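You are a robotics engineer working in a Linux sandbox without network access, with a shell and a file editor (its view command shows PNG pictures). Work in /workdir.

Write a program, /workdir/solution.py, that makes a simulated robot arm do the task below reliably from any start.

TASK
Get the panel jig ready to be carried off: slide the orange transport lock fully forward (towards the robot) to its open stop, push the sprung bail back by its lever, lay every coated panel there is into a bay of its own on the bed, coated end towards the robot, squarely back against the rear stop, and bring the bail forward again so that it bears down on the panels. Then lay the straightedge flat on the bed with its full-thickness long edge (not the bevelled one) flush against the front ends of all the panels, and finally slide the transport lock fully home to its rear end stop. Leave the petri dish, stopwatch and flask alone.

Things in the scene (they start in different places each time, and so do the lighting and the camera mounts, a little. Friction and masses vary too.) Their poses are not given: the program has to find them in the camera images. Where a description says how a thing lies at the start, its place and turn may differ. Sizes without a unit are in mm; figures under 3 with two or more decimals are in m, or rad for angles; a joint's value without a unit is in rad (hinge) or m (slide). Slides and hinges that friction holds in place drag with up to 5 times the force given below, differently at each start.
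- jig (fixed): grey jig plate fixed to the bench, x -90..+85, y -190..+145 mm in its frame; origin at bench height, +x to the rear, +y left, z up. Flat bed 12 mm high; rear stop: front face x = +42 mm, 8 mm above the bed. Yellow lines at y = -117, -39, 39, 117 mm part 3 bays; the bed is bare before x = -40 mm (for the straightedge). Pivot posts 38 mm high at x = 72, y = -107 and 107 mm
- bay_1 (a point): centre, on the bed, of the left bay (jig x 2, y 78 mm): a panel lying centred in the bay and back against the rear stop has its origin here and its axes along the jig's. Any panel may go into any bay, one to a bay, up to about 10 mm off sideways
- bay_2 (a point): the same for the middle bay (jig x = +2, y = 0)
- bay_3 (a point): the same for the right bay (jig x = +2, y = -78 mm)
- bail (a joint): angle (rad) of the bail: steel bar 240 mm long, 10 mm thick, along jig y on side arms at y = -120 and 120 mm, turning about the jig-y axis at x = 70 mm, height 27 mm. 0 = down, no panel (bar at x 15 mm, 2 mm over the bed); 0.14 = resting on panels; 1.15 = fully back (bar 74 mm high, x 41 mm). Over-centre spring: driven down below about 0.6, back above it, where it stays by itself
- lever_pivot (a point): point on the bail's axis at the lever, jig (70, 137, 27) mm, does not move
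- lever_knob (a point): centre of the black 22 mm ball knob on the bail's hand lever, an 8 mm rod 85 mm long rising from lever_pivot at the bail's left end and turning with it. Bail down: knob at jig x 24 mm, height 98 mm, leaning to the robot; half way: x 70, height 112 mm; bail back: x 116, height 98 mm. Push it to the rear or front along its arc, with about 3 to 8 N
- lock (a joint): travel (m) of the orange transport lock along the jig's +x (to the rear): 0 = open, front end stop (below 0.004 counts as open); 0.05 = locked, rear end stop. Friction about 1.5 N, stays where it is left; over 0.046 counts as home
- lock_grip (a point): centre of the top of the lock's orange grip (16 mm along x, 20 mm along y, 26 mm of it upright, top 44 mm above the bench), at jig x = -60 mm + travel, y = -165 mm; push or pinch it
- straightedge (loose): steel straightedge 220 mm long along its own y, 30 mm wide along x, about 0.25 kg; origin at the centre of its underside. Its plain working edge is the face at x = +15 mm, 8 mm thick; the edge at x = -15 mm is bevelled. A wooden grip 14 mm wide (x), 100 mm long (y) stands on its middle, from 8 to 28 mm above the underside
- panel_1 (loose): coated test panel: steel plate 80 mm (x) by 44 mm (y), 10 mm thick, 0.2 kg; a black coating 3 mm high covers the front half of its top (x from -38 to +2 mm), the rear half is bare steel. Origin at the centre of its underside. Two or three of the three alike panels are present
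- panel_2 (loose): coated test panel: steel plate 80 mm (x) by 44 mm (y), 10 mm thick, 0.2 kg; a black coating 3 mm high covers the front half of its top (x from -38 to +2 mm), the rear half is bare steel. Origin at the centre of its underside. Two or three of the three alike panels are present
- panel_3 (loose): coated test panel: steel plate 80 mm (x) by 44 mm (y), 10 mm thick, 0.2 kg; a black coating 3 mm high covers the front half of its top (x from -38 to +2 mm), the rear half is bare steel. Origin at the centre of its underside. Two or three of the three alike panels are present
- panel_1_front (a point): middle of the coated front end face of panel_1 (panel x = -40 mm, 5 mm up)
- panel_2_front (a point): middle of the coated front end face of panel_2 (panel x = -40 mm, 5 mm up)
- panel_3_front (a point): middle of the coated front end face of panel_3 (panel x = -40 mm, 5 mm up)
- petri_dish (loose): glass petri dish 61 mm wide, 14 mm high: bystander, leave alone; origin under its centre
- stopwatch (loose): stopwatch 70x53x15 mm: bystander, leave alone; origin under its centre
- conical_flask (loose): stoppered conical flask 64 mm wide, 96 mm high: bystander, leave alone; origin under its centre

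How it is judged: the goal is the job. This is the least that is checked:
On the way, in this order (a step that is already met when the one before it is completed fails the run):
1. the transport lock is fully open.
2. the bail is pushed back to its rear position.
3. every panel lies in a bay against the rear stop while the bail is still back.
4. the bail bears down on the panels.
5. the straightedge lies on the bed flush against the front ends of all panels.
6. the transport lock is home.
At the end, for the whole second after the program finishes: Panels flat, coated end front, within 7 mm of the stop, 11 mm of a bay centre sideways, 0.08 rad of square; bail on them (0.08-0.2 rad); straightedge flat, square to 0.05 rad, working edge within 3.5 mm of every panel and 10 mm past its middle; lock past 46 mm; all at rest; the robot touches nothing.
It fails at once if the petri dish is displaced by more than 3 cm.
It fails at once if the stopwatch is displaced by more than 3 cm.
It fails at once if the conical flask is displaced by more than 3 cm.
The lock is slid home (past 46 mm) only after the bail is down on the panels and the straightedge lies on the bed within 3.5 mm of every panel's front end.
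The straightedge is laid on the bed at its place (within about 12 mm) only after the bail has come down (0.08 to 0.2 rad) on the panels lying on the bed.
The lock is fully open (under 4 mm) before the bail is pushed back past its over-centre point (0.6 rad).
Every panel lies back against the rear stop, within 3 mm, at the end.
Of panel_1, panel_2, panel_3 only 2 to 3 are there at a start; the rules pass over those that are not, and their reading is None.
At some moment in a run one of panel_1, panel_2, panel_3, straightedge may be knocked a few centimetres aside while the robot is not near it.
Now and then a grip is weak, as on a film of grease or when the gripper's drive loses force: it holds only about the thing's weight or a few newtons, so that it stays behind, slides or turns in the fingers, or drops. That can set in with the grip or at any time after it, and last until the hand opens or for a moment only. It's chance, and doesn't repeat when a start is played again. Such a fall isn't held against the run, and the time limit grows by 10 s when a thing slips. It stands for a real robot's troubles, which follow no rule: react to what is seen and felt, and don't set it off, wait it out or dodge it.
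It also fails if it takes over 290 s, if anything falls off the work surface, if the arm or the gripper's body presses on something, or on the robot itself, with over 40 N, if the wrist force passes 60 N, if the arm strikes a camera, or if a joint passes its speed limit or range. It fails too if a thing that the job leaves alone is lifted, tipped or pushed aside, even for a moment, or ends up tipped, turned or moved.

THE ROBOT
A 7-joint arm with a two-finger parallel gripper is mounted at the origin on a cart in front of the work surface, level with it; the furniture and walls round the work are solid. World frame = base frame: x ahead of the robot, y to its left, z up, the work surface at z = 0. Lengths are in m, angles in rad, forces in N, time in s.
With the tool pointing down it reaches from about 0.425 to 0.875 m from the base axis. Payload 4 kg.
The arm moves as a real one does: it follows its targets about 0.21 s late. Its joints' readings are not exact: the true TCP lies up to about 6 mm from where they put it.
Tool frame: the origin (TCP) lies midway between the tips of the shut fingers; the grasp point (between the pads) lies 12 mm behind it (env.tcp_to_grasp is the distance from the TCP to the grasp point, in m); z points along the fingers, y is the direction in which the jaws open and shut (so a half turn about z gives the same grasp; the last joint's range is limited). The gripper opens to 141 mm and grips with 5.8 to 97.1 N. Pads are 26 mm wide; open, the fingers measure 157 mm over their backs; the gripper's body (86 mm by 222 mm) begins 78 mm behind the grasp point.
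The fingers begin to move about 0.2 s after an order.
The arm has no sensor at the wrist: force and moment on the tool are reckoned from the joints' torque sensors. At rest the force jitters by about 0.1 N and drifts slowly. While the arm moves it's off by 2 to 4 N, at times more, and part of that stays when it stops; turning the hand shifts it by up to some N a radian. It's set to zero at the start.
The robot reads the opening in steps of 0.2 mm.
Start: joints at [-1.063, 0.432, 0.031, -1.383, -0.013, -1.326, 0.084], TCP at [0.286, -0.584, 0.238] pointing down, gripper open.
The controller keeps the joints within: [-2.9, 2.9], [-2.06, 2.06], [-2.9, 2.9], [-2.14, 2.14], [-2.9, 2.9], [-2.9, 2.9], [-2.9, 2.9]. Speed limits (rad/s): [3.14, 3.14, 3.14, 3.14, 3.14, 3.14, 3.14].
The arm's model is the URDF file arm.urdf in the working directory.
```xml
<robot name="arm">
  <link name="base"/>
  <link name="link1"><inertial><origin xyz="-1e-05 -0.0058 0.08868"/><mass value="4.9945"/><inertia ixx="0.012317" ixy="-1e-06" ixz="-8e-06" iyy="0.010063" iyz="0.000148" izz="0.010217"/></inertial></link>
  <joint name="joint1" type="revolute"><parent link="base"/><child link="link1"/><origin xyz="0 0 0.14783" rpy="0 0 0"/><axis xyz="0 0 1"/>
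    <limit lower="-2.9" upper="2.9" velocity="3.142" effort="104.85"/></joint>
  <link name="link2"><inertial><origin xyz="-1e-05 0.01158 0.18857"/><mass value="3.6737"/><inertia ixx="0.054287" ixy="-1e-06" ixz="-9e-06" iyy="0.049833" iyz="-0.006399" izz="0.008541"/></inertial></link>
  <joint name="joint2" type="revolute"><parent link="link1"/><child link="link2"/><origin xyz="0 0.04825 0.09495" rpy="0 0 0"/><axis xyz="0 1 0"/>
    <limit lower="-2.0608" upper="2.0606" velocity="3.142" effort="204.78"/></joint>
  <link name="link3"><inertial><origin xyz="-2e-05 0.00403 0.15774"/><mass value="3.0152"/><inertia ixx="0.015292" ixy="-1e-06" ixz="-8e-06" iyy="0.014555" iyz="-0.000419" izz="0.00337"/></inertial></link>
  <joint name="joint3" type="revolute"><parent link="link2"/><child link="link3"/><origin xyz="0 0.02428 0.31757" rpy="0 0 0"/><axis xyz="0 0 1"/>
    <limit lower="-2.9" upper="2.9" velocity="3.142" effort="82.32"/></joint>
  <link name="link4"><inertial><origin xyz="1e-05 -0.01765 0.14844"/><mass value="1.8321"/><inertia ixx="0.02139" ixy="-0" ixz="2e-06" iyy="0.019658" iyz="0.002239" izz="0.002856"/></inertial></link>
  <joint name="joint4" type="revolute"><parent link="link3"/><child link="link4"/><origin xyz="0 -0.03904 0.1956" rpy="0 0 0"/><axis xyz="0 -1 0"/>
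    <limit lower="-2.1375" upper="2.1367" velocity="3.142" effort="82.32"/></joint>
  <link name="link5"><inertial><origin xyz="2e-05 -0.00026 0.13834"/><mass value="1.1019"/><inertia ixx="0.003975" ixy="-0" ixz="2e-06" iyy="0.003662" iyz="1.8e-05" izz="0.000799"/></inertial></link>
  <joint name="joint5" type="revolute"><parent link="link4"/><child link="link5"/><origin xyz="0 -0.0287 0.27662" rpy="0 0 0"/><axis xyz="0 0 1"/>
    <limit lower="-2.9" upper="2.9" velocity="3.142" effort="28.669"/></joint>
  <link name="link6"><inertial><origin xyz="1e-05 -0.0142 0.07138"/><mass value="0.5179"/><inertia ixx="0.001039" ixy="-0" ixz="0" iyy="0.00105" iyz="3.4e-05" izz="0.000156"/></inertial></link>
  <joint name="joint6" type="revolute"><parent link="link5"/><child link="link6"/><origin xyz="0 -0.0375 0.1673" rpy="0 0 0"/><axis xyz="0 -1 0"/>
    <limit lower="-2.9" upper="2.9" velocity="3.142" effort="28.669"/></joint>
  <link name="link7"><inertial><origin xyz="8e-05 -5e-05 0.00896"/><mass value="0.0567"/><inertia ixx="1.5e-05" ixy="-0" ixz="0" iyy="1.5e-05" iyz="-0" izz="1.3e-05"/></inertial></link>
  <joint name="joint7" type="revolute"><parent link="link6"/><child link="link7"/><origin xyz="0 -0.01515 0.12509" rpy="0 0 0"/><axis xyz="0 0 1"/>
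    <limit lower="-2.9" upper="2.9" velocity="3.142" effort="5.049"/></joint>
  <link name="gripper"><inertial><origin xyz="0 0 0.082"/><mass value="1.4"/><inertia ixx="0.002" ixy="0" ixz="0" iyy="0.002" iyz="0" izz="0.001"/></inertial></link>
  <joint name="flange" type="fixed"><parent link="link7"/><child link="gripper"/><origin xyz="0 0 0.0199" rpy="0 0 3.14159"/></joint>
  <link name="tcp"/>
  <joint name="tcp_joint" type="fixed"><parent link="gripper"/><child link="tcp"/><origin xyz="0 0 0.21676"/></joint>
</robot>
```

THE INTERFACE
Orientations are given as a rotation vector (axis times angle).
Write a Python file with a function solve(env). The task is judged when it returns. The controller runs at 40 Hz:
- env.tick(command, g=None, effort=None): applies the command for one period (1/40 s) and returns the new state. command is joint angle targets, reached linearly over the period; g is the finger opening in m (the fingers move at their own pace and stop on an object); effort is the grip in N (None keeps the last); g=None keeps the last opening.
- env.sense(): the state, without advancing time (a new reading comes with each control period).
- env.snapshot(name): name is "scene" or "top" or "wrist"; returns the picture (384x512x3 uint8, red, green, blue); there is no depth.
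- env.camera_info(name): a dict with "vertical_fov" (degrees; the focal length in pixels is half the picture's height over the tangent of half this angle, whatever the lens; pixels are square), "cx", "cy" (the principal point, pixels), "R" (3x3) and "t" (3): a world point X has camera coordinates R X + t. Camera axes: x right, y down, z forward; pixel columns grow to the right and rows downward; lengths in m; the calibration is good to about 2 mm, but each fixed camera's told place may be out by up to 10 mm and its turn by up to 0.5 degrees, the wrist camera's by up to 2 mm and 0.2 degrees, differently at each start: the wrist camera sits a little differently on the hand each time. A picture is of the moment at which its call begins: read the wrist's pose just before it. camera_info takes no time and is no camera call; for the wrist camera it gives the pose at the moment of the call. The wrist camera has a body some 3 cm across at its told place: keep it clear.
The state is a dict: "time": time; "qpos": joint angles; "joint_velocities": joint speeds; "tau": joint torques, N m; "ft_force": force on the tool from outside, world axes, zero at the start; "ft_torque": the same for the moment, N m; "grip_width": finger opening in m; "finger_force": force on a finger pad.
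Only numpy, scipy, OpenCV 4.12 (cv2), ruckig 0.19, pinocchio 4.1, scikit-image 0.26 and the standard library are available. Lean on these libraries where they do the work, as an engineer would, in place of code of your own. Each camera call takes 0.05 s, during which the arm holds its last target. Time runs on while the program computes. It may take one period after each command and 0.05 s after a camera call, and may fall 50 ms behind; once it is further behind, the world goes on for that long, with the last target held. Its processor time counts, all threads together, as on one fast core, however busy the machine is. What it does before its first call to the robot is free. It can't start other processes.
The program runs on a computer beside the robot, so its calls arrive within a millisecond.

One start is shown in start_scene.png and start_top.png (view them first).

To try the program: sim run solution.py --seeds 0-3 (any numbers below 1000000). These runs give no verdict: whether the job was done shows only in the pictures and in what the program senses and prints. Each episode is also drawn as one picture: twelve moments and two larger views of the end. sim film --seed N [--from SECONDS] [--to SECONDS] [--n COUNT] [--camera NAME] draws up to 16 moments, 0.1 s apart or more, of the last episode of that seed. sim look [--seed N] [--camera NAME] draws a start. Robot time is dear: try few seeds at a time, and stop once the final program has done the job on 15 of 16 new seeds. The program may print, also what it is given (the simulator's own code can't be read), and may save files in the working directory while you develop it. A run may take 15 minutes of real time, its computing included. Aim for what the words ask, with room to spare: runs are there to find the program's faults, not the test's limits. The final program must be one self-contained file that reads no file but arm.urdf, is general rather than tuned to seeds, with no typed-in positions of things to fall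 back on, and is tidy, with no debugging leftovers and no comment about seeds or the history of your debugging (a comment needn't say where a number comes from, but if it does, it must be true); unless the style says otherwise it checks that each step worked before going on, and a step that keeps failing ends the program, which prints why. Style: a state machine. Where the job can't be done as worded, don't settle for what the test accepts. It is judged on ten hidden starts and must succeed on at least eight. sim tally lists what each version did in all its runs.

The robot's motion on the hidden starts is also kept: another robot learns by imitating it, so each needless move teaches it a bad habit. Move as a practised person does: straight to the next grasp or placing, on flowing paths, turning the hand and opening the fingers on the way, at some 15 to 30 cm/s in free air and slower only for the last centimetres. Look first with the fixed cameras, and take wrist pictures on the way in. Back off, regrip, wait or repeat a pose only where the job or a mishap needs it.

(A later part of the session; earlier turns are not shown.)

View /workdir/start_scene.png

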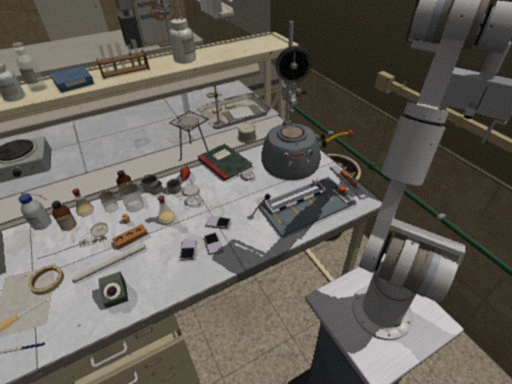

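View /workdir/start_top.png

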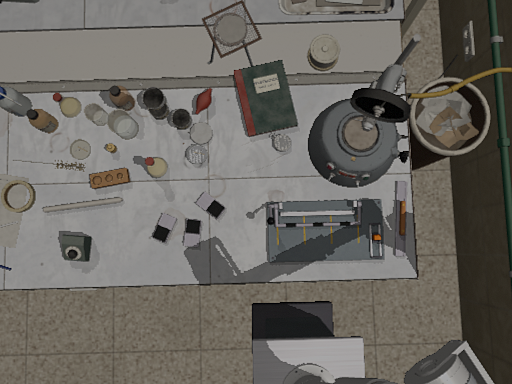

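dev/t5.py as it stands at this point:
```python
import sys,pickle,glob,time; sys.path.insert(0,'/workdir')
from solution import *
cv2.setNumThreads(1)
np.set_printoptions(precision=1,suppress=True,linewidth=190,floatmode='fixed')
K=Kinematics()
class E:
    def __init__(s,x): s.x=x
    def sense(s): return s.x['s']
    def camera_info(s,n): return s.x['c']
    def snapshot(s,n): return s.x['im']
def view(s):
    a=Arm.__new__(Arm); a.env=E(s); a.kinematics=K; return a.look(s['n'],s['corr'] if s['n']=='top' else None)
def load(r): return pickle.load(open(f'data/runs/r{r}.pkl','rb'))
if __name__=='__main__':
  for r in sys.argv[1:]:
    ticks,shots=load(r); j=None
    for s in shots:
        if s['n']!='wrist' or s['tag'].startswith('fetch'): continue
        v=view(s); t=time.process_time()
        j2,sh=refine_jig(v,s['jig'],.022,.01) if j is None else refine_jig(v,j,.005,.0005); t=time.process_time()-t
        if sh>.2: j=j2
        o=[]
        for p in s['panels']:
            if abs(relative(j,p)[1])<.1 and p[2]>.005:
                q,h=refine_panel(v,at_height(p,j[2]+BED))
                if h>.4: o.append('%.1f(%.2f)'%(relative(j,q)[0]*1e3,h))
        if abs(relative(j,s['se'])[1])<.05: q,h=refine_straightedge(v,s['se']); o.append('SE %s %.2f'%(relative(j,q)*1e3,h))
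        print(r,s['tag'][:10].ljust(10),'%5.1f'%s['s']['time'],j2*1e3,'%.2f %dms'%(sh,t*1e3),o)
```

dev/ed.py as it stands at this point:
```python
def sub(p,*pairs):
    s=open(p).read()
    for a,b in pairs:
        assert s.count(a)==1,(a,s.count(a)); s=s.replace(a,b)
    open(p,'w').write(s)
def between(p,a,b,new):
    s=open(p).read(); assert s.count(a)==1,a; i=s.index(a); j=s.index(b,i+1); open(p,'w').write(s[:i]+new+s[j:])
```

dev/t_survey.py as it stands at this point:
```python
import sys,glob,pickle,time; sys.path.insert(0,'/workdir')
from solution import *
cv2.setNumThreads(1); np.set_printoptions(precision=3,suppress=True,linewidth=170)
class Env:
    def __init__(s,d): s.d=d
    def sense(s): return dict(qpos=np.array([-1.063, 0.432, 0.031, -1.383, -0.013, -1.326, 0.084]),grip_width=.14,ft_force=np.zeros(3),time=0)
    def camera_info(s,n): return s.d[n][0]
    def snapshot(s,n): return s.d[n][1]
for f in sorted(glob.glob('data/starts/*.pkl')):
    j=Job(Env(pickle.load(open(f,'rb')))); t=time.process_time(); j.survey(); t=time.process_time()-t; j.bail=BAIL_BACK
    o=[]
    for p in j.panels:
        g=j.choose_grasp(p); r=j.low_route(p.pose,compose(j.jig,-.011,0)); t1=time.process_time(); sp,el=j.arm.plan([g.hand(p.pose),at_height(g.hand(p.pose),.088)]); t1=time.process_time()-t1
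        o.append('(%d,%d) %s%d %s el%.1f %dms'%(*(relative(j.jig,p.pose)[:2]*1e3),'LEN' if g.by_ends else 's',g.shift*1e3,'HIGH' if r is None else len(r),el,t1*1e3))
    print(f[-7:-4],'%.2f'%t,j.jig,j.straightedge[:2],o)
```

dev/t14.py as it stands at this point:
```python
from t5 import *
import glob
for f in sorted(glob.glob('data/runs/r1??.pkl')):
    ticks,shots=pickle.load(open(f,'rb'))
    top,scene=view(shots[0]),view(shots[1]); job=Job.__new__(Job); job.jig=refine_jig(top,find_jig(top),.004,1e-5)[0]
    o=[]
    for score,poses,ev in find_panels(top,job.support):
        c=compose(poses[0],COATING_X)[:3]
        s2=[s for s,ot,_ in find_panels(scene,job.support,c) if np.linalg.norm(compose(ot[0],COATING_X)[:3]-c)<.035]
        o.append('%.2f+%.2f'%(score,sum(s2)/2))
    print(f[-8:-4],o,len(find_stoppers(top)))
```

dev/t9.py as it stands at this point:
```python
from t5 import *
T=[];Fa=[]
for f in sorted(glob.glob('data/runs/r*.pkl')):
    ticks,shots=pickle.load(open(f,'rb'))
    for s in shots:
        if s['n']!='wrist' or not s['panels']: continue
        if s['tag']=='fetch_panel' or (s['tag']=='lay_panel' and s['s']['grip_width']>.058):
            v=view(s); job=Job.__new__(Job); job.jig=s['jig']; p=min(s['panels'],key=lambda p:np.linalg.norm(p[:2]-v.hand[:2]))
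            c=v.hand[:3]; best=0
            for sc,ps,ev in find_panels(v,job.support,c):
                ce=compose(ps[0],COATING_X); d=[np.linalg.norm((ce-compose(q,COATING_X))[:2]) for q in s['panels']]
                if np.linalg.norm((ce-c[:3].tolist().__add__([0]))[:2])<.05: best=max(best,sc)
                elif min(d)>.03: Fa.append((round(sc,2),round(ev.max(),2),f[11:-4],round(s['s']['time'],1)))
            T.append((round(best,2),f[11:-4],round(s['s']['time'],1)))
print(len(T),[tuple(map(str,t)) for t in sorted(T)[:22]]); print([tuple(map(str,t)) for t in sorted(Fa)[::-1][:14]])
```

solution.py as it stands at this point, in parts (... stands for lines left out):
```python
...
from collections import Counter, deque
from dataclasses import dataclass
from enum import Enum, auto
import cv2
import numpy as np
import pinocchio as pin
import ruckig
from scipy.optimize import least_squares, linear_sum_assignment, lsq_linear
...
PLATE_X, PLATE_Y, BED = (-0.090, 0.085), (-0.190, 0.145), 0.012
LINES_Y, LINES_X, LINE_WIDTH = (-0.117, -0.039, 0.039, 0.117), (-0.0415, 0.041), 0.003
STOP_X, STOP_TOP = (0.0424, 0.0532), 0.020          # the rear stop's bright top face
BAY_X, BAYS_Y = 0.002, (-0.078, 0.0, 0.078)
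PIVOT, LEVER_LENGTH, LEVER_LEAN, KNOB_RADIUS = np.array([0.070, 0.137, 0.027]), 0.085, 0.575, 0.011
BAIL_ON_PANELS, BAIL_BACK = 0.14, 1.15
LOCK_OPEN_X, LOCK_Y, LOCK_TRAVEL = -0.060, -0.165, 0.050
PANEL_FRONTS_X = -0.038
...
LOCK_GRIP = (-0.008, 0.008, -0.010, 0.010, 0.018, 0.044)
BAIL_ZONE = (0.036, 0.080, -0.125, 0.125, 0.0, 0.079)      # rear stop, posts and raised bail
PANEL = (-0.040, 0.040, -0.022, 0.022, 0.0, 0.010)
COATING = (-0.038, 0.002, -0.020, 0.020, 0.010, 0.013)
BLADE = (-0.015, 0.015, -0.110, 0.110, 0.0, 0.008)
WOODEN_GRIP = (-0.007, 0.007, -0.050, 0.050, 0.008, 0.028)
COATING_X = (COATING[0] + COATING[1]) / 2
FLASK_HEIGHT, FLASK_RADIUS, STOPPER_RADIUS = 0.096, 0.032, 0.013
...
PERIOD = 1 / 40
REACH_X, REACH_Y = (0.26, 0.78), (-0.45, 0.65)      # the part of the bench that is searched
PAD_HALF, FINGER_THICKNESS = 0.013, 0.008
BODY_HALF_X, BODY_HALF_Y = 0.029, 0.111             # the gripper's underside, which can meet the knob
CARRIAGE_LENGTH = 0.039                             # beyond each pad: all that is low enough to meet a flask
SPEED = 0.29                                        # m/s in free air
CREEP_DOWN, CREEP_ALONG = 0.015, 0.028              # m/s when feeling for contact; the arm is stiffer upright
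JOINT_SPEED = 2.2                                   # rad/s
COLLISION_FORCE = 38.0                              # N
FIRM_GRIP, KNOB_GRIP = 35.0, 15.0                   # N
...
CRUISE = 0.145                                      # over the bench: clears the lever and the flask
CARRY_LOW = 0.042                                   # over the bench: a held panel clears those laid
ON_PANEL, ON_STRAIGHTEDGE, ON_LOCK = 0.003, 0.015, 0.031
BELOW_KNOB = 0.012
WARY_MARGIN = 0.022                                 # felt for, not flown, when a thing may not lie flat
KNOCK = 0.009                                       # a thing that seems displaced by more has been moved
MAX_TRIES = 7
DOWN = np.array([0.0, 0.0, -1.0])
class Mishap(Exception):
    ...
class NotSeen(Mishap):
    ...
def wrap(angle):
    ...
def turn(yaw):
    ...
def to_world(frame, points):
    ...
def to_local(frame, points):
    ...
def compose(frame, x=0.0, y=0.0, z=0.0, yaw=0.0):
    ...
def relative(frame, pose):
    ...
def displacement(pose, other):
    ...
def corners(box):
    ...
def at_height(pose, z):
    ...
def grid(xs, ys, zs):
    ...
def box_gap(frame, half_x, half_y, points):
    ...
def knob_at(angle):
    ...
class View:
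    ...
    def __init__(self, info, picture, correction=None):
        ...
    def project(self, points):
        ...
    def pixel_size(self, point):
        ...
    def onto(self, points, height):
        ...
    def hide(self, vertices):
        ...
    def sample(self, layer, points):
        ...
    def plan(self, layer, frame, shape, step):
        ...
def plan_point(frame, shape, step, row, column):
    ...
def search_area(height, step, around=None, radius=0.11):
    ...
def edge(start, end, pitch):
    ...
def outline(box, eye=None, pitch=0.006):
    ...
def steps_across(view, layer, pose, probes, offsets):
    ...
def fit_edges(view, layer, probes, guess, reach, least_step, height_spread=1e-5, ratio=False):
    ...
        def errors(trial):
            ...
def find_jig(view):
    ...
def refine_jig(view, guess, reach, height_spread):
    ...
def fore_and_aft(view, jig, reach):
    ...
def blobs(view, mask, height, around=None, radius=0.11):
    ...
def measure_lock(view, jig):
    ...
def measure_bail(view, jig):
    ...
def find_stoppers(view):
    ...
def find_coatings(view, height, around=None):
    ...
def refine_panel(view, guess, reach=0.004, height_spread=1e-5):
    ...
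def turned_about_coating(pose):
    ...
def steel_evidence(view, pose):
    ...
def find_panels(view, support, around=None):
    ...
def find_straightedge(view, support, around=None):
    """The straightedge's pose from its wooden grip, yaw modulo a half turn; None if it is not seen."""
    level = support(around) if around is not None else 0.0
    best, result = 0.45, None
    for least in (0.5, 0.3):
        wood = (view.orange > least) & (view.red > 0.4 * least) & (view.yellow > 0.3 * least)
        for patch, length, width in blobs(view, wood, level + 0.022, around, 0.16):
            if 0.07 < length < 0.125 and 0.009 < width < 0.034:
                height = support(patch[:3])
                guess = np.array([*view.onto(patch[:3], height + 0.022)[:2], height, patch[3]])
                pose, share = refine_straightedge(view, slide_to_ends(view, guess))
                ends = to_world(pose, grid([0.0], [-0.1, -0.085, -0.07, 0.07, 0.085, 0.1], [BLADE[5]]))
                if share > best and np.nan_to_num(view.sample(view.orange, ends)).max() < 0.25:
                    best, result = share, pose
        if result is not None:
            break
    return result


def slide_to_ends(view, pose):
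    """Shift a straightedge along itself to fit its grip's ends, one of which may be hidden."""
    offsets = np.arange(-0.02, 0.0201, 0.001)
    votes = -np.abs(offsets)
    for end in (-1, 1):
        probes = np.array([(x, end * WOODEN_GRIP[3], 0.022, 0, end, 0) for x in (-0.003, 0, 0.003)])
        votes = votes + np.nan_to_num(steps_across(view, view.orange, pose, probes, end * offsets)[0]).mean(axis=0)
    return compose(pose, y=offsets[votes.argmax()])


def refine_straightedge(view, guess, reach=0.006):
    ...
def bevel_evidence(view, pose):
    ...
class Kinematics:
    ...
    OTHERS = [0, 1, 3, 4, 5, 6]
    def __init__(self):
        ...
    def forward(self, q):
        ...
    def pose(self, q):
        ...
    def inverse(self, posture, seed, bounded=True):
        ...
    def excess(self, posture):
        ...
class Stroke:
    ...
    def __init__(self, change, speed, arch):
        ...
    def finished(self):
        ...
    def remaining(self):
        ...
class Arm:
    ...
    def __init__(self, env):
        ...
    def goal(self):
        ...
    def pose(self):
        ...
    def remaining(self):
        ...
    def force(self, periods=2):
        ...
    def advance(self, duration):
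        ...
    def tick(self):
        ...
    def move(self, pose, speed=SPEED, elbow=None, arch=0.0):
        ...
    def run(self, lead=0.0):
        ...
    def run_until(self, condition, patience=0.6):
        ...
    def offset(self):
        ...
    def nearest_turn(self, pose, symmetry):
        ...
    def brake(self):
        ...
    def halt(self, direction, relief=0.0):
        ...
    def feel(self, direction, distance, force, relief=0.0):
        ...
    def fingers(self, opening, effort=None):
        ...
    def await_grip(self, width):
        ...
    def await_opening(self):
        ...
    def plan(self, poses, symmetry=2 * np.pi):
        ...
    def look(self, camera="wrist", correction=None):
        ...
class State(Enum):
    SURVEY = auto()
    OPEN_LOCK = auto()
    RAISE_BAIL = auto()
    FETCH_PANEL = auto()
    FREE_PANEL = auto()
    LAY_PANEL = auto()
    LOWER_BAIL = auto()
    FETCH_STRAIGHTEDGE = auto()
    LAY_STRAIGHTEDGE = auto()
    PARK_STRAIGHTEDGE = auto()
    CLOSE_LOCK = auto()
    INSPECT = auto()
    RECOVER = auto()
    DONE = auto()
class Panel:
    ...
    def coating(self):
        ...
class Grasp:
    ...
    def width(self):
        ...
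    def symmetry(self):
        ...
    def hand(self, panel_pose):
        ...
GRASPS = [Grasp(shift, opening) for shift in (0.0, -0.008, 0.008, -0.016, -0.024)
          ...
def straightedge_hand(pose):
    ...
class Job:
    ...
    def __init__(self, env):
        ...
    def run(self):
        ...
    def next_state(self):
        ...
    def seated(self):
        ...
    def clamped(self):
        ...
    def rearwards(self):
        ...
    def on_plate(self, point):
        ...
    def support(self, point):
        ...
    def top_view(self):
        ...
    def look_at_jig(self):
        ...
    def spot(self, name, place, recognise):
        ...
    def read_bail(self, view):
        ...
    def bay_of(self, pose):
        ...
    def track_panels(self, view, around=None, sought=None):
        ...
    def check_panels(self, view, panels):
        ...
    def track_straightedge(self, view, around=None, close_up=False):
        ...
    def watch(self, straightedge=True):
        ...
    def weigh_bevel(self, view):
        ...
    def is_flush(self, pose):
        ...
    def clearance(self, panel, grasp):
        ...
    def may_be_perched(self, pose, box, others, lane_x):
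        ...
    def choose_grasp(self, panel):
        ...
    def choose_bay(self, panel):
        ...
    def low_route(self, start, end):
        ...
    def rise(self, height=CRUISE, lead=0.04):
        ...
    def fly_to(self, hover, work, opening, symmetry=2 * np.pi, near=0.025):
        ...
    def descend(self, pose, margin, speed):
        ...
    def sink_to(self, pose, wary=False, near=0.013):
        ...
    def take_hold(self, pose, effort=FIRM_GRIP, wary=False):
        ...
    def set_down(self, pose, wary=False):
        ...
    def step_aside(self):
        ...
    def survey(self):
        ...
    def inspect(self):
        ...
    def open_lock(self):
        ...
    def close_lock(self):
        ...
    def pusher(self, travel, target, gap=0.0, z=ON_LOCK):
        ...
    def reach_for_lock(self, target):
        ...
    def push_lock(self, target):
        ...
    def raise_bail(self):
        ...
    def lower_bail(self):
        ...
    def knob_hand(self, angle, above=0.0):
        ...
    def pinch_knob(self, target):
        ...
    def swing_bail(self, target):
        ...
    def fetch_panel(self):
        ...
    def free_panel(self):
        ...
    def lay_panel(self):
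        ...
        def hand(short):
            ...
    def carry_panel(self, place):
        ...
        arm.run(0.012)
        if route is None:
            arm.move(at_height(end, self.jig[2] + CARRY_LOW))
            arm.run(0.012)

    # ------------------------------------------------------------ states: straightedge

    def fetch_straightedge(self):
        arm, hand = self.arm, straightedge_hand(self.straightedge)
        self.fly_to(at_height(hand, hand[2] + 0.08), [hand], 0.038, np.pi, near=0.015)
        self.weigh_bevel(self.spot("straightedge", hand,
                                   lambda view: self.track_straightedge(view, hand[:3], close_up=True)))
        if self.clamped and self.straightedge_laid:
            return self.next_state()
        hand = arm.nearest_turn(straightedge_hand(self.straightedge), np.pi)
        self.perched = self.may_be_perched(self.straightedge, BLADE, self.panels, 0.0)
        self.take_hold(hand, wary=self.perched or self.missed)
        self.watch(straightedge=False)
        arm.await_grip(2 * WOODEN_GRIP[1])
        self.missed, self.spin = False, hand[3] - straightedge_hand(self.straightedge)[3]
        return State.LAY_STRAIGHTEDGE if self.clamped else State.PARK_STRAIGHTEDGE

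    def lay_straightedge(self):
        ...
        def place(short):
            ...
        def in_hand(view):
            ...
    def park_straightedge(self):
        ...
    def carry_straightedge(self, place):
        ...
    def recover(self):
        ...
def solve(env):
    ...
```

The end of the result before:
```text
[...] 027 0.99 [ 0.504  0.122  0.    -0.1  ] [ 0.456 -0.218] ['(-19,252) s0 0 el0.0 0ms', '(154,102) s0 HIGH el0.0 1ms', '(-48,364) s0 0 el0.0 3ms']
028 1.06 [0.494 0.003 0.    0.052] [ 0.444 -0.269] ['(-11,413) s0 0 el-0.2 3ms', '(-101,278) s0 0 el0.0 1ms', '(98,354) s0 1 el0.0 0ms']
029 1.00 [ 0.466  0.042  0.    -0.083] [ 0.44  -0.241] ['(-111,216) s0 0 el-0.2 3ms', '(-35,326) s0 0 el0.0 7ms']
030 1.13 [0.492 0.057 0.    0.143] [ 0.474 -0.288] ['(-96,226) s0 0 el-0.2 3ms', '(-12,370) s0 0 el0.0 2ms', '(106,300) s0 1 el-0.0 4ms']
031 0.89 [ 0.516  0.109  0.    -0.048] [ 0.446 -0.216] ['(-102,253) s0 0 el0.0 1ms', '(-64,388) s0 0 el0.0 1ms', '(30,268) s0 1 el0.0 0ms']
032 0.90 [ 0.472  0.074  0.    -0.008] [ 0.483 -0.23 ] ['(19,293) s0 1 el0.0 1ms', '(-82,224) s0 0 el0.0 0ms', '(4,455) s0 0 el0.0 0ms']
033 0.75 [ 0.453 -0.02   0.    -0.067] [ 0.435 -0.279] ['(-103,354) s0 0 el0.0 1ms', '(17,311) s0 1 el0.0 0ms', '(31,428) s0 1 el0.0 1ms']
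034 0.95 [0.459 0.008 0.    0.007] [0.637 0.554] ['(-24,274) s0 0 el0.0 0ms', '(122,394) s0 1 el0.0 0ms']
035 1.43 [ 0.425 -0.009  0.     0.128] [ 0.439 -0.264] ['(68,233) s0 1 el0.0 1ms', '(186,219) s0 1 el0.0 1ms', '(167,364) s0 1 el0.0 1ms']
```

```bash
cd /workdir && cat > dev/t15.py <<'E'
import sys,glob,pickle; sys.path.insert(0,'/workdir'); sys.path.insert(0,'/workdir/dev')
from t5 import *
np.set_printoptions(precision=3)
S=dict(qpos=np.array([-1.063, 0.432, 0.031, -1.383, -0.013, -1.326, 0.084]),grip_width=.14)
def starts():
    for f in sorted(glob.glob('data/starts/*.pkl')):
        d=pickle.load(open(f,'rb')); yield f[-7:-4],[dict(n=n,c=d[n][0],im=d[n][1],s=S,corr=None) for n in('top','scene')]
    for f in sorted(glob.glob('data/runs/r1??.pkl')):
        yield f[-7:-4],pickle.load(open(f,'rb'))[1][:2]
if __name__=='__main__':
  for name,sh in starts():
    o=[]
    for s in sh:
        v=view(s); o.append(s['n'])
        for least in (.5,.3):
            wood = (v.orange > least) & (v.red > 0.4 * least) & (v.yellow > 0.3 * least)
            for patch,l,w in blobs(v,wood,.022):
                if .07<l<.125 and .009<w<.034:
                    p,share=refine_straightedge(v,slide_to_ends(v,at_height(patch,0)))
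                    ends = to_world(p, grid([0.0], [-0.1, -0.085, -0.07, 0.07, 0.085, 0.1], [BLADE[5]]))
                    o.append('%s(%.2f,%.2f)%.0fx%.0f:%.2f/%.2f'%('' if least>.4 else '~',p[0],p[1],l*1e3,w*1e3,share,np.nan_to_num(v.sample(v.orange,ends)).max()))
    print(name,*o)
    if name=='034': cv2.imwrite('m.png',cv2.resize(np.hstack([s['im'][...,::-1] for s in sh]),None,fx=1.8,fy=1.8))
E
python dev/t15.py
```

View /workdir/m.png

```text
000 top (0.51,-0.27)97x18:0.63/0.01 ~(0.51,-0.27)97x19:0.63/0.01 scene (0.73,-0.42)94x27:0.48/0.85 (0.49,-0.27)105x23:0.50/-0.00 ~(0.49,-0.27)105x24:0.50/0.00 ~(0.47,-0.38)117x28:0.00/0.20
001 top (0.43,-0.27)96x18:0.72/0.05 ~(0.78,-0.41)71x34:0.46/0.38 ~(0.43,-0.27)98x20:0.72/0.05 scene (0.43,-0.27)108x27:0.48/0.06 ~(0.43,-0.27)110x30:0.46/0.06 ~(0.27,0.19)122x20:0.00/0.33 ~(0.27,-0.06)102x18:0.00/0.33 ~(0.27,-0.19)86x20:0.00/0.35
002 top (0.46,-0.27)99x20:0.96/0.04 ~(0.46,-0.27)100x20:0.93/0.04 scene (0.74,-0.39)113x34:0.41/0.86 (0.54,-0.33)70x24:0.46/0.54 (0.44,-0.24)103x23:0.50/0.02 ~(0.44,-0.24)110x28:0.50/0.02
003 top (0.46,-0.28)100x16:0.67/0.02 ~(0.46,-0.28)100x20:0.67/0.02 scene (0.77,-0.42)95x30:0.72/0.92 (0.46,-0.27)106x24:0.48/0.02 ~(0.46,-0.27)106x26:0.48/0.02
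004 top (0.48,-0.26)98x18:0.61/-0.00 ~(0.78,-0.42)77x30:0.43/0.43 ~(0.48,-0.26)98x19:0.61/-0.00 scene (0.76,-0.43)92x32:0.61/0.86 (0.48,-0.27)105x24:0.48/0.02 ~(0.48,-0.27)107x28:0.48/0.02
005 top (0.48,-0.26)99x18:0.72/0.04 ~(0.78,-0.42)71x31:0.41/0.41 ~(0.52,-0.45)104x14:0.41/0.33 ~(0.47,-0.26)99x19:0.52/0.01 ~(0.32,-0.45)118x16:0.43/0.33 scene (0.48,-0.25)107x20:0.50/0.06 ~(0.48,-0.25)107x27:0.50/0.06 ~(0.27,-0.20)77x23:0.00/0.29 ~(0.30,-0.44)72x14:0.00/0.00
006 top (0.45,-0.19)95x13:0.72/0.00 ~(0.45,-0.19)102x17:0.72/0.00 scene (0.78,-0.42)86x23:0.57/0.90 (0.46,-0.18)100x22:0.50/0.01 ~(0.46,-0.18)107x27:0.50/0.01
007 top (0.46,-0.28)98x18:0.67/0.02 ~(0.46,-0.28)99x20:0.67/0.02 scene (0.73,-0.41)96x29:0.52/0.87 (0.44,-0.27)100x22:0.49/0.05 ~(0.44,-0.27)102x27:0.51/0.05
008 top (0.45,-0.25)100x17:0.63/-0.00 ~(0.45,-0.25)100x20:0.63/-0.00 scene (0.78,-0.43)80x31:0.70/0.83 (0.46,-0.25)104x20:0.50/0.06 ~(0.46,-0.25)113x26:0.50/0.06 ~(0.27,-0.17)86x26:0.00/0.16
009 top (0.45,-0.29)101x17:0.61/0.01 ~(0.45,-0.29)101x19:0.61/0.01 scene
010 top (0.46,-0.21)97x17:0.98/0.00 ~(0.46,-0.21)98x19:0.98/0.00 scene (0.46,-0.21)105x22:0.50/0.03 ~(0.46,-0.21)111x27:0.50/0.03 ~(0.27,-0.04)84x12:0.00/0.29 ~(0.30,-0.44)80x22:0.00/0.00
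011 top (0.50,-0.29)100x18:0.91/0.01 ~(0.78,-0.42)79x32:0.46/0.35 ~(0.50,-0.29)101x20:0.89/0.01 scene (0.75,-0.42)96x32:0.52/0.77 (0.50,-0.28)113x27:0.50/0.03 ~(0.50,-0.28)114x30:0.50/0.03
012 top (0.47,-0.26)98x17:0.70/0.01 ~(0.47,-0.26)100x20:0.72/0.01 scene (0.77,-0.43)81x31:0.65/0.97 (0.47,-0.27)105x21:0.48/-0.01 ~(0.47,-0.27)107x24:0.50/-0.01
013 top (0.46,-0.29)98x14:0.52/0.00 ~(0.46,-0.28)100x19:0.74/-0.00 scene (0.76,-0.43)89x30:0.59/0.92 (0.44,-0.29)104x30:0.47/0.00
014 top (0.45,-0.19)100x18:0.96/0.02 ~(0.45,-0.19)102x18:0.98/0.02 scene (0.44,-0.18)100x19:0.50/0.00 ~(0.44,-0.18)108x26:0.50/0.00
015 top (0.46,-0.27)98x14:0.57/0.00 ~(0.46,-0.27)102x18:0.57/0.00 scene (0.44,-0.27)100x27:0.51/0.01 ~(0.44,-0.27)103x34:0.51/0.01
016 top (0.46,-0.28)99x18:0.96/0.01 ~(0.46,-0.28)101x19:0.93/0.01 scene (0.45,-0.26)104x26:0.48/0.04 ~(0.45,-0.26)108x31:0.48/0.04
017 top (0.46,-0.26)98x16:0.57/0.09 ~(0.78,-0.41)77x34:0.46/0.39 ~(0.46,-0.26)102x19:0.57/0.09 ~(0.30,-0.44)102x27:0.00/0.32 scene (0.48,-0.25)106x24:0.46/0.11 ~(0.48,-0.25)114x31:0.46/0.11 ~(0.30,-0.44)90x18:0.00/0.00
018 top (0.49,-0.27)99x18:0.59/0.00 ~(0.49,-0.27)100x20:0.59/0.00 scene (0.75,-0.42)95x33:0.50/0.94 (0.47,-0.28)101x29:0.48/0.03
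019 top (0.45,-0.19)96x17:0.98/0.03 ~(0.45,-0.19)100x19:0.98/0.03 scene (0.43,-0.19)102x25:0.48/0.06 ~(0.43,-0.19)106x30:0.48/0.06
020 top ~(0.45,-0.27)98x16:0.91/0.01 scene (0.76,-0.44)81x33:0.78/0.99 (0.45,-0.27)107x23:0.50/0.00 ~(0.45,-0.27)107x27:0.50/0.00 ~(0.26,-0.03)74x14:0.30/0.25
021 top (0.46,-0.25)98x17:0.96/-0.01 ~(0.46,-0.25)102x19:0.96/-0.01 scene (0.77,-0.43)88x33:0.85/0.98 (0.46,-0.26)106x24:0.48/0.00 ~(0.46,-0.26)116x26:0.48/0.00
022 top (0.43,-0.29)98x16:0.80/0.02 ~(0.43,-0.29)100x19:0.63/0.02 scene (0.73,-0.41)104x34:0.54/0.86 (0.41,-0.27)100x24:0.50/0.01 ~(0.54,-0.44)104x22:0.43/0.28 ~(0.41,-0.27)106x28:0.50/0.01
023 top (0.44,-0.22)98x16:0.96/0.05 ~(0.53,-0.45)120x10:0.00/0.29 ~(0.44,-0.22)98x16:0.96/0.05 ~(0.43,-0.45)84x10:0.00/0.31 ~(0.31,-0.45)118x12:0.00/0.30 scene (0.74,-0.41)99x33:0.39/0.78 (0.43,-0.21)106x26:0.50/0.06 ~(0.43,-0.21)114x28:0.50/0.06 ~(0.30,-0.44)74x14:0.00/0.00
024 top (0.45,-0.19)96x12:0.57/0.00 ~(0.45,-0.19)96x18:0.57/0.00 scene (0.45,-0.19)104x23:0.48/-0.00 ~(0.45,-0.19)106x23:0.48/-0.00
025 top (0.45,-0.25)96x13:0.57/0.03 ~(0.45,-0.25)98x18:0.57/0.03 scene (0.73,-0.42)94x34:0.48/0.98 (0.43,-0.25)100x22:0.51/0.05 ~(0.43,-0.25)106x28:0.51/0.05
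026 top (0.43,-0.26)97x16:0.57/-0.03 ~(0.77,-0.42)81x31:0.39/0.30 ~(0.43,-0.26)98x18:0.57/-0.03 scene (0.43,-0.24)98x25:0.48/0.00 ~(0.55,-0.43)75x23:0.44/0.31 ~(0.43,-0.24)104x30:0.48/0.00
027 top (0.46,-0.22)100x17:0.91/-0.01 ~(0.46,-0.22)100x18:0.78/-0.00 scene (0.44,-0.20)102x26:0.48/-0.01 ~(0.44,-0.20)108x28:0.48/-0.01 ~(0.27,-0.18)78x16:0.00/0.26
028 top (0.44,-0.27)98x18:0.57/-0.01 ~(0.44,-0.27)100x19:0.57/-0.01 scene (0.73,-0.40)107x30:0.50/0.84 (0.42,-0.26)98x23:0.50/0.00 ~(0.42,-0.26)101x29:0.53/0.00
029 top (0.44,-0.24)97x16:0.70/0.01 ~(0.44,-0.24)98x18:0.72/0.01 scene (0.78,-0.44)74x30:0.61/1.00 (0.45,-0.25)107x23:0.48/0.00 ~(0.45,-0.25)112x29:0.50/0.00 ~(0.27,-0.21)88x28:0.00/0.29
030 top (0.47,-0.29)98x17:0.54/-0.00 ~(0.78,-0.42)75x31:0.41/0.38 ~(0.47,-0.29)99x19:0.52/-0.00 scene (0.76,-0.43)92x32:0.83/0.92 (0.48,-0.28)103x30:0.48/0.00
031 top (0.45,-0.22)95x17:0.74/0.00 ~(0.45,-0.22)99x19:0.76/0.00 scene (0.76,-0.42)94x34:0.57/0.94 (0.43,-0.22)98x20:0.50/0.08 ~(0.43,-0.22)100x25:0.50/0.08
032 top (0.48,-0.23)98x18:0.96/-0.01 ~(0.48,-0.23)100x19:0.98/-0.01 scene (0.75,-0.42)91x32:0.80/0.96 (0.47,-0.24)107x22:0.50/0.00 ~(0.47,-0.24)107x25:0.50/0.00
033 top (0.43,-0.28)97x18:0.80/-0.02 ~(0.43,-0.28)100x19:0.83/-0.02 scene (0.74,-0.43)83x28:0.72/0.87 (0.42,-0.28)98x23:0.52/0.00 ~(0.42,-0.28)106x28:0.52/0.00
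034 top (0.64,0.55)89x13:0.54/0.07 (0.46,-0.28)98x16:0.54/0.06 ~(0.46,-0.28)99x19:0.54/0.06 scene (0.77,-0.42)95x32:0.52/0.91 (0.46,-0.27)106x21:0.50/0.07 ~(0.46,-0.27)113x28:0.50/0.07
035 top (0.44,-0.26)97x15:0.57/0.03 ~(0.44,-0.26)101x19:0.57/0.03 scene (0.75,-0.44)79x30:0.61/0.89 (0.43,-0.28)100x27:0.51/0.06 ~(0.43,-0.28)110x32:0.51/0.06 ~(0.27,0.45)92x14:0.00/0.36
100 top (0.43,-0.21)96x12:0.57/0.07 ~(0.43,-0.21)100x18:0.57/0.07 scene (0.77,-0.44)81x32:0.78/0.86 (0.43,-0.20)105x21:0.48/0.08 ~(0.43,-0.20)110x26:0.46/0.08
101 top (0.50,-0.28)100x18:0.57/0.01 ~(0.50,-0.28)100x19:0.59/0.01 scene (0.50,-0.26)104x25:0.48/0.01 ~(0.57,-0.39)103x24:0.43/0.38 ~(0.50,-0.26)106x28:0.50/0.01
102 top (0.65,0.58)109x21:0.50/0.01 (0.49,-0.26)98x16:0.83/-0.02 ~(0.49,-0.26)100x19:0.80/-0.02 scene (0.74,-0.41)104x31:0.46/0.88 (0.47,-0.25)102x24:0.48/0.00 ~(0.65,-0.45)97x20:0.43/0.35 ~(0.47,-0.25)111x30:0.48/0.00
103 top (0.52,-0.26)96x16:0.52/0.02 ~(0.52,-0.26)98x19:0.52/0.02 scene (0.75,-0.43)89x30:0.63/0.99 (0.51,-0.28)104x20:0.48/0.03 ~(0.51,-0.28)105x27:0.48/0.02
104 top (0.46,-0.24)97x17:1.00/-0.00 ~(0.78,-0.42)80x33:0.41/0.36 ~(0.46,-0.24)99x19:0.96/-0.00 scene (0.76,-0.43)89x34:0.65/0.86 (0.47,-0.24)105x24:0.50/-0.01 ~(0.47,-0.24)112x28:0.48/-0.01
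105 top (0.45,-0.15)95x17:0.96/0.01 ~(0.45,-0.15)103x19:0.96/0.01 scene (0.77,-0.43)90x31:0.67/1.04 (0.44,-0.17)104x24:0.48/-0.00 ~(0.44,-0.17)105x25:0.48/-0.00
106 top (0.45,-0.23)98x18:0.85/-0.02 ~(0.78,-0.43)71x32:0.39/0.44 ~(0.45,-0.23)99x19:0.83/-0.01 scene (0.77,-0.43)87x33:0.57/0.96 (0.46,-0.23)104x24:0.50/-0.01 ~(0.46,-0.23)107x28:0.50/-0.01 ~(0.27,-0.21)78x20:0.00/0.26
107 top (0.45,-0.28)100x16:0.57/-0.03 ~(0.45,-0.28)100x18:0.57/-0.03 scene (0.44,-0.27)102x22:0.46/0.00 ~(0.44,-0.27)106x26:0.46/0.00
108 top (0.48,-0.29)98x18:0.59/-0.00 ~(0.48,-0.29)100x19:0.54/-0.00 scene (0.74,-0.43)87x32:0.54/0.89 (0.47,-0.29)104x25:0.48/0.02 ~(0.47,-0.29)106x30:0.48/0.02
109 top (0.44,-0.28)96x17:0.57/-0.03 ~(0.44,-0.28)100x18:0.57/-0.03 scene (0.44,-0.25)91x13:0.48/0.00 ~(0.44,-0.25)98x21:0.48/0.00
```

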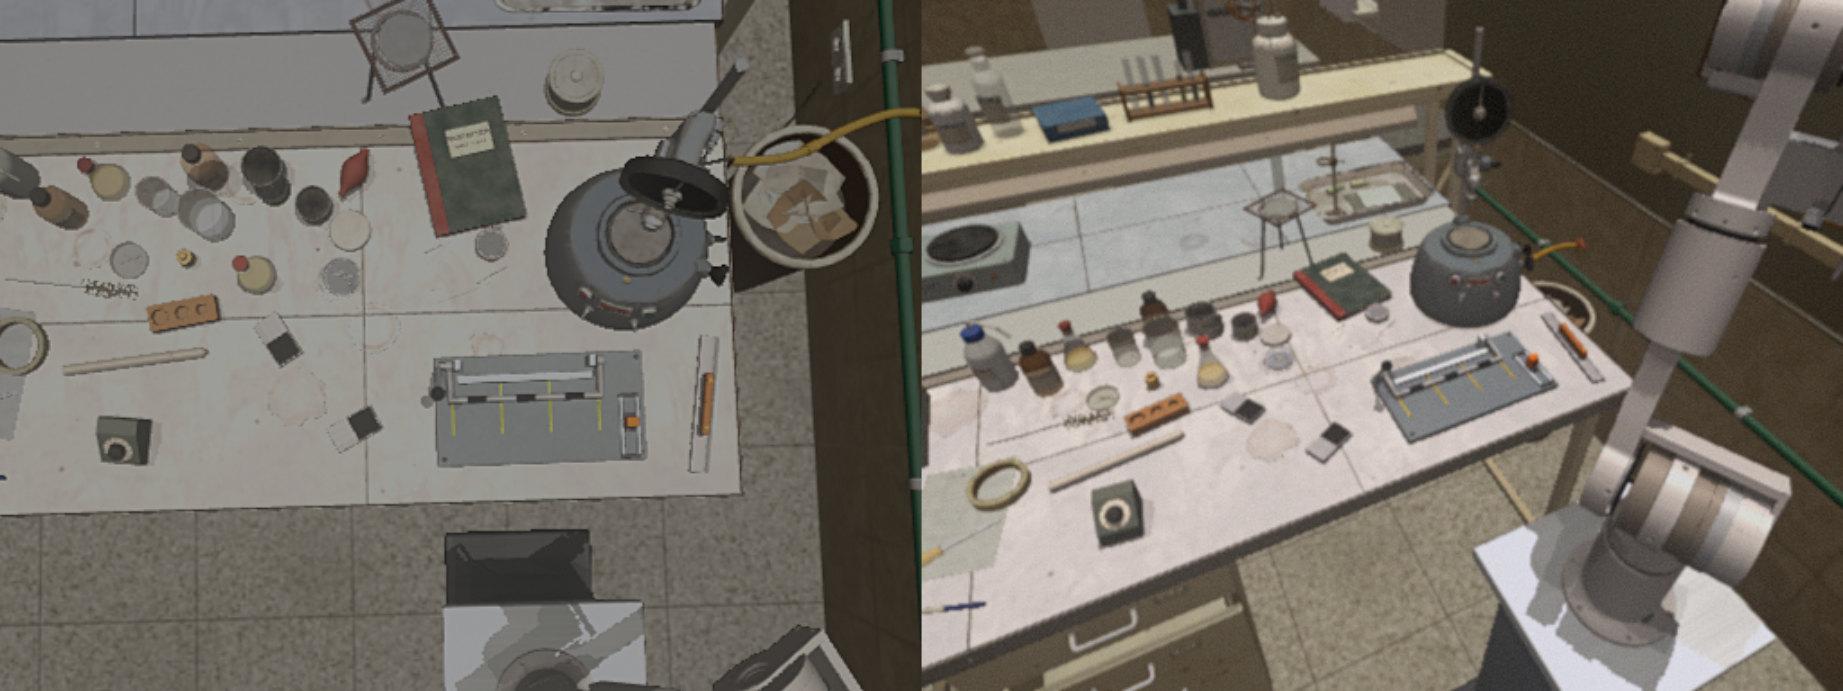

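```bash
cd /workdir && python - <<'E'
import sys; sys.path.insert(0,'dev')
from ed import *
P='solution.py'
sub(P,
("""                ends = to_world(pose, grid([0.0], [-0.1, -0.085, -0.07, 0.07, 0.085, 0.1], [BLADE[5]]))
                if share > best and np.nan_to_num(view.sample(view.orange, ends)).max() < 0.25:
""","""                if share > best and stands_alone(view, pose):
"""),
("best, result = 0.45, None","best, result = 0.42, None"),
("def slide_to_ends(view, pose):",'''def stands_alone(view, pose):
    """Whether there is no more wood beyond the ends or sides of what is taken for the wooden grip."""
    ends = grid([0.0], [-0.1, -0.085, -0.07, 0.07, 0.085, 0.1], [BLADE[5]])
    sides = grid([-0.022, 0.022], np.linspace(-0.045, 0.045, 11), [0.018]).reshape(2, -1, 3)
    ends, sides = (np.nan_to_num(view.sample(view.orange, to_world(pose, spots))) for spots in (ends, sides))
    return max(ends.max(), np.median(sides, axis=1).max()) < 0.25


def slide_to_ends(view, pose):'''),
)
E
cat > dev/t16.py <<'E'
from t15 import *
import solution as S_
L=[]
def sa(view,pose):
    sides = grid([-0.022, 0.022], np.linspace(-0.045, 0.045, 11), [0.018]).reshape(2, -1, 3)
    r=orig(view,pose); L.append((r,pose[:2].round(2).tolist(),round(float(np.median(np.nan_to_num(view.sample(view.orange,to_world(pose,sides))),axis=1).max()),2))); return r
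orig=S_.stands_alone; S_.stands_alone=sa
for name,sh in starts():
    o=[]
    for s in sh:
        L.clear(); p=find_straightedge(view(s),lambda p:0.); o.append((None if p is None else p[:2].round(2).tolist(),[(l[2],l[0]) for l in L if l[0] or l[1][0]<.7]))
    print(name,o)
L.clear()
for f in glob.glob('data/runs/r*.pkl'):
    for s in pickle.load(open(f,'rb'))[1][2:]:
        if s['n']=='scene' or (s['n']=='wrist' and s['tag']!='fetch_straightedge'): continue
        job=Job.__new__(Job); job.jig=s['jig']; n=len(L); find_straightedge(view(s),job.support,s['se'][:3])
        for l in L[n:]:
            if l[2]>.17: print(f,s['n'],s['tag'],s['s']['time'],l)
print(len(L))
E
python dev/t16.py | sed 's/np.True_/T/g;s/np.False_/F/g'
```

```text
000 [([0.51, -0.27], [(0.03, T)]), ([0.49, -0.27], [(0.07, T)])]
001 [([0.43, -0.27], [(0.09, T)]), (None, [(0.27, F), (0.26, F)])]
002 [([0.46, -0.27], [(0.04, T)]), ([0.44, -0.24], [(0.26, F), (0.08, T)])]
003 [([0.46, -0.28], [(0.02, T)]), ([0.46, -0.27], [(0.13, T)])]
004 [([0.48, -0.26], [(-0.02, T)]), ([0.48, -0.27], [(0.17, T)])]
005 [([0.48, -0.26], [(0.01, T)]), ([0.48, -0.25], [(0.12, T)])]
006 [([0.45, -0.19], [(0.0, T)]), ([0.46, -0.18], [(0.09, T)])]
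007 [([0.46, -0.28], [(0.02, T)]), ([0.44, -0.27], [(0.15, T)])]
008 [([0.45, -0.25], [(0.04, T)]), ([0.46, -0.25], [(0.13, T)])]
009 [([0.45, -0.29], [(0.03, T)]), (None, [])]
010 [([0.46, -0.21], [(0.05, T)]), ([0.46, -0.21], [(0.1, T)])]
011 [([0.5, -0.29], [(0.02, T)]), ([0.5, -0.28], [(0.13, T)])]
012 [([0.47, -0.26], [(0.01, T)]), ([0.47, -0.27], [(0.06, T)])]
013 [([0.46, -0.29], [(0.01, T)]), (None, [(0.3, F)])]
014 [([0.45, -0.19], [(0.05, T)]), ([0.44, -0.18], [(0.08, T)])]
015 [([0.46, -0.27], [(0.01, T)]), ([0.44, -0.27], [(0.23, T)])]
016 [([0.46, -0.28], [(0.02, T)]), ([0.45, -0.26], [(0.17, T)])]
017 [([0.46, -0.26], [(0.11, T)]), ([0.48, -0.25], [(0.23, T)])]
018 [([0.49, -0.27], [(0.05, T)]), (None, [(0.27, F)])]
019 [([0.45, -0.19], [(0.03, T)]), ([0.43, -0.19], [(0.16, T)])]
020 [([0.45, -0.27], [(0.03, T)]), ([0.45, -0.27], [(0.1, T)])]
021 [([0.46, -0.25], [(0.01, T)]), ([0.46, -0.26], [(0.06, T)])]
022 [([0.43, -0.29], [(0.03, T)]), ([0.41, -0.27], [(0.02, T)])]
023 [([0.44, -0.22], [(0.08, T)]), ([0.43, -0.21], [(0.14, T)])]
024 [([0.45, -0.19], [(0.0, T)]), ([0.45, -0.19], [(0.04, T)])]
025 [([0.45, -0.25], [(0.04, T)]), ([0.43, -0.25], [(0.15, T)])]
026 [([0.43, -0.26], [(-0.0, T)]), ([0.43, -0.24], [(0.18, T)])]
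027 [([0.46, -0.22], [(0.03, T)]), ([0.44, -0.2], [(0.14, T)])]
028 [([0.44, -0.27], [(-0.02, T)]), ([0.42, -0.26], [(0.13, T)])]
029 [([0.44, -0.24], [(0.06, T)]), ([0.45, -0.25], [(0.12, T)])]
030 [([0.47, -0.29], [(0.0, T)]), ([0.48, -0.28], [(0.21, T)])]
031 [([0.45, -0.22], [(0.04, T)]), ([0.43, -0.22], [(0.15, T)])]
032 [([0.48, -0.23], [(-0.01, T)]), ([0.47, -0.24], [(0.04, T)])]
033 [([0.43, -0.28], [(0.01, T)]), ([0.42, -0.28], [(0.0, T)])]
034 [([0.46, -0.28], [(0.48, F), (0.07, T)]), ([0.46, -0.27], [(0.12, T)])]
035 [([0.44, -0.26], [(0.05, T)]), (None, [(0.26, F), (0.26, F)])]
100 [([0.43, -0.21], [(0.06, T)]), ([0.43, -0.2], [(0.12, T)])]
101 [([0.5, -0.28], [(0.03, T)]), ([0.5, -0.26], [(0.17, T)])]
102 [([0.49, -0.26], [(0.49, F), (0.01, T)]), ([0.47, -0.25], [(0.11, T)])]
103 [([0.52, -0.26], [(0.01, T)]), ([0.51, -0.28], [(0.15, T)])]
104 [([0.46, -0.24], [(0.01, T)]), ([0.47, -0.24], [(0.09, T)])]
105 [([0.45, -0.15], [(0.01, T)]), ([0.44, -0.17], [(0.08, T)])]
106 [([0.45, -0.23], [(0.02, T)]), ([0.46, -0.23], [(0.17, T)])]
107 [([0.45, -0.28], [(0.01, T)]), ([0.44, -0.27], [(0.16, T)])]
108 [([0.48, -0.29], [(0.01, T)]), ([0.47, -0.29], [(0.22, T)])]
109 [([0.44, -0.28], [(0.01, T)]), ([0.44, -0.25], [(0.11, T)])]
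data/runs/r0.pkl top fetch_straightedge 38.2667 (F, [0.65, -0.38], 0.36)
269
```

```bash
cd /workdir && python - <<'E'
import sys; sys.path.insert(0,'dev')
from ed import *
sub('solution.py',("    return max(ends.max(), np.median(sides, axis=1).max()) < 0.25","    return ends.max() < 0.25 and np.median(sides, axis=1).max() < 0.32"))
E
awk 'length>116{print FNR": "length}' solution.py; grep -n -i -e seed -e debug -e todo solution.py; md5sum solution.py; sim run solution.py --seeds 200-203
```

```text
519:    def inverse(self, posture, seed, bounded=True):
520:        """Newton steps from `seed`; at a joint limit the hand's tilt gives way before its place."""
521:        q = seed.copy()
6a5805107d1e6e9e60be577474cdb5a0  solution.py
seed 200: ran (46.23 s, 0.47 s of it while the program computed)
  peaks (forces smoothed over 0.04 s; joint_speed as a share of its limit): {'wrist_N': 24.76, 'joint_speed': 0.71}
seed 201: ran (48.63 s, 0.38 s of it while the program computed)
  peaks (forces smoothed over 0.04 s; joint_speed as a share of its limit): {'wrist_N': 27.9, 'joint_speed': 0.71}
seed 202: ran (39.75 s, 0.28 s of it while the program computed)
  peaks (forces smoothed over 0.04 s; joint_speed as a share of its limit): {'wrist_N': 21.28, 'joint_speed': 0.71}
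seed 203: ran (40.82 s, 0.47 s of it while the program computed)
  peaks (forces smoothed over 0.04 s; joint_speed as a share of its limit): {'wrist_N': 23.47, 'joint_speed': 0.53}
seed 200 drawn, picture: /workdir/pics/film_116_200.png
seed 201 drawn, picture: /workdir/pics/film_116_201.png
seed 202 drawn, picture: /workdir/pics/film_116_202.png
seed 203 drawn, picture: /workdir/pics/film_116_203.png
4 run
```

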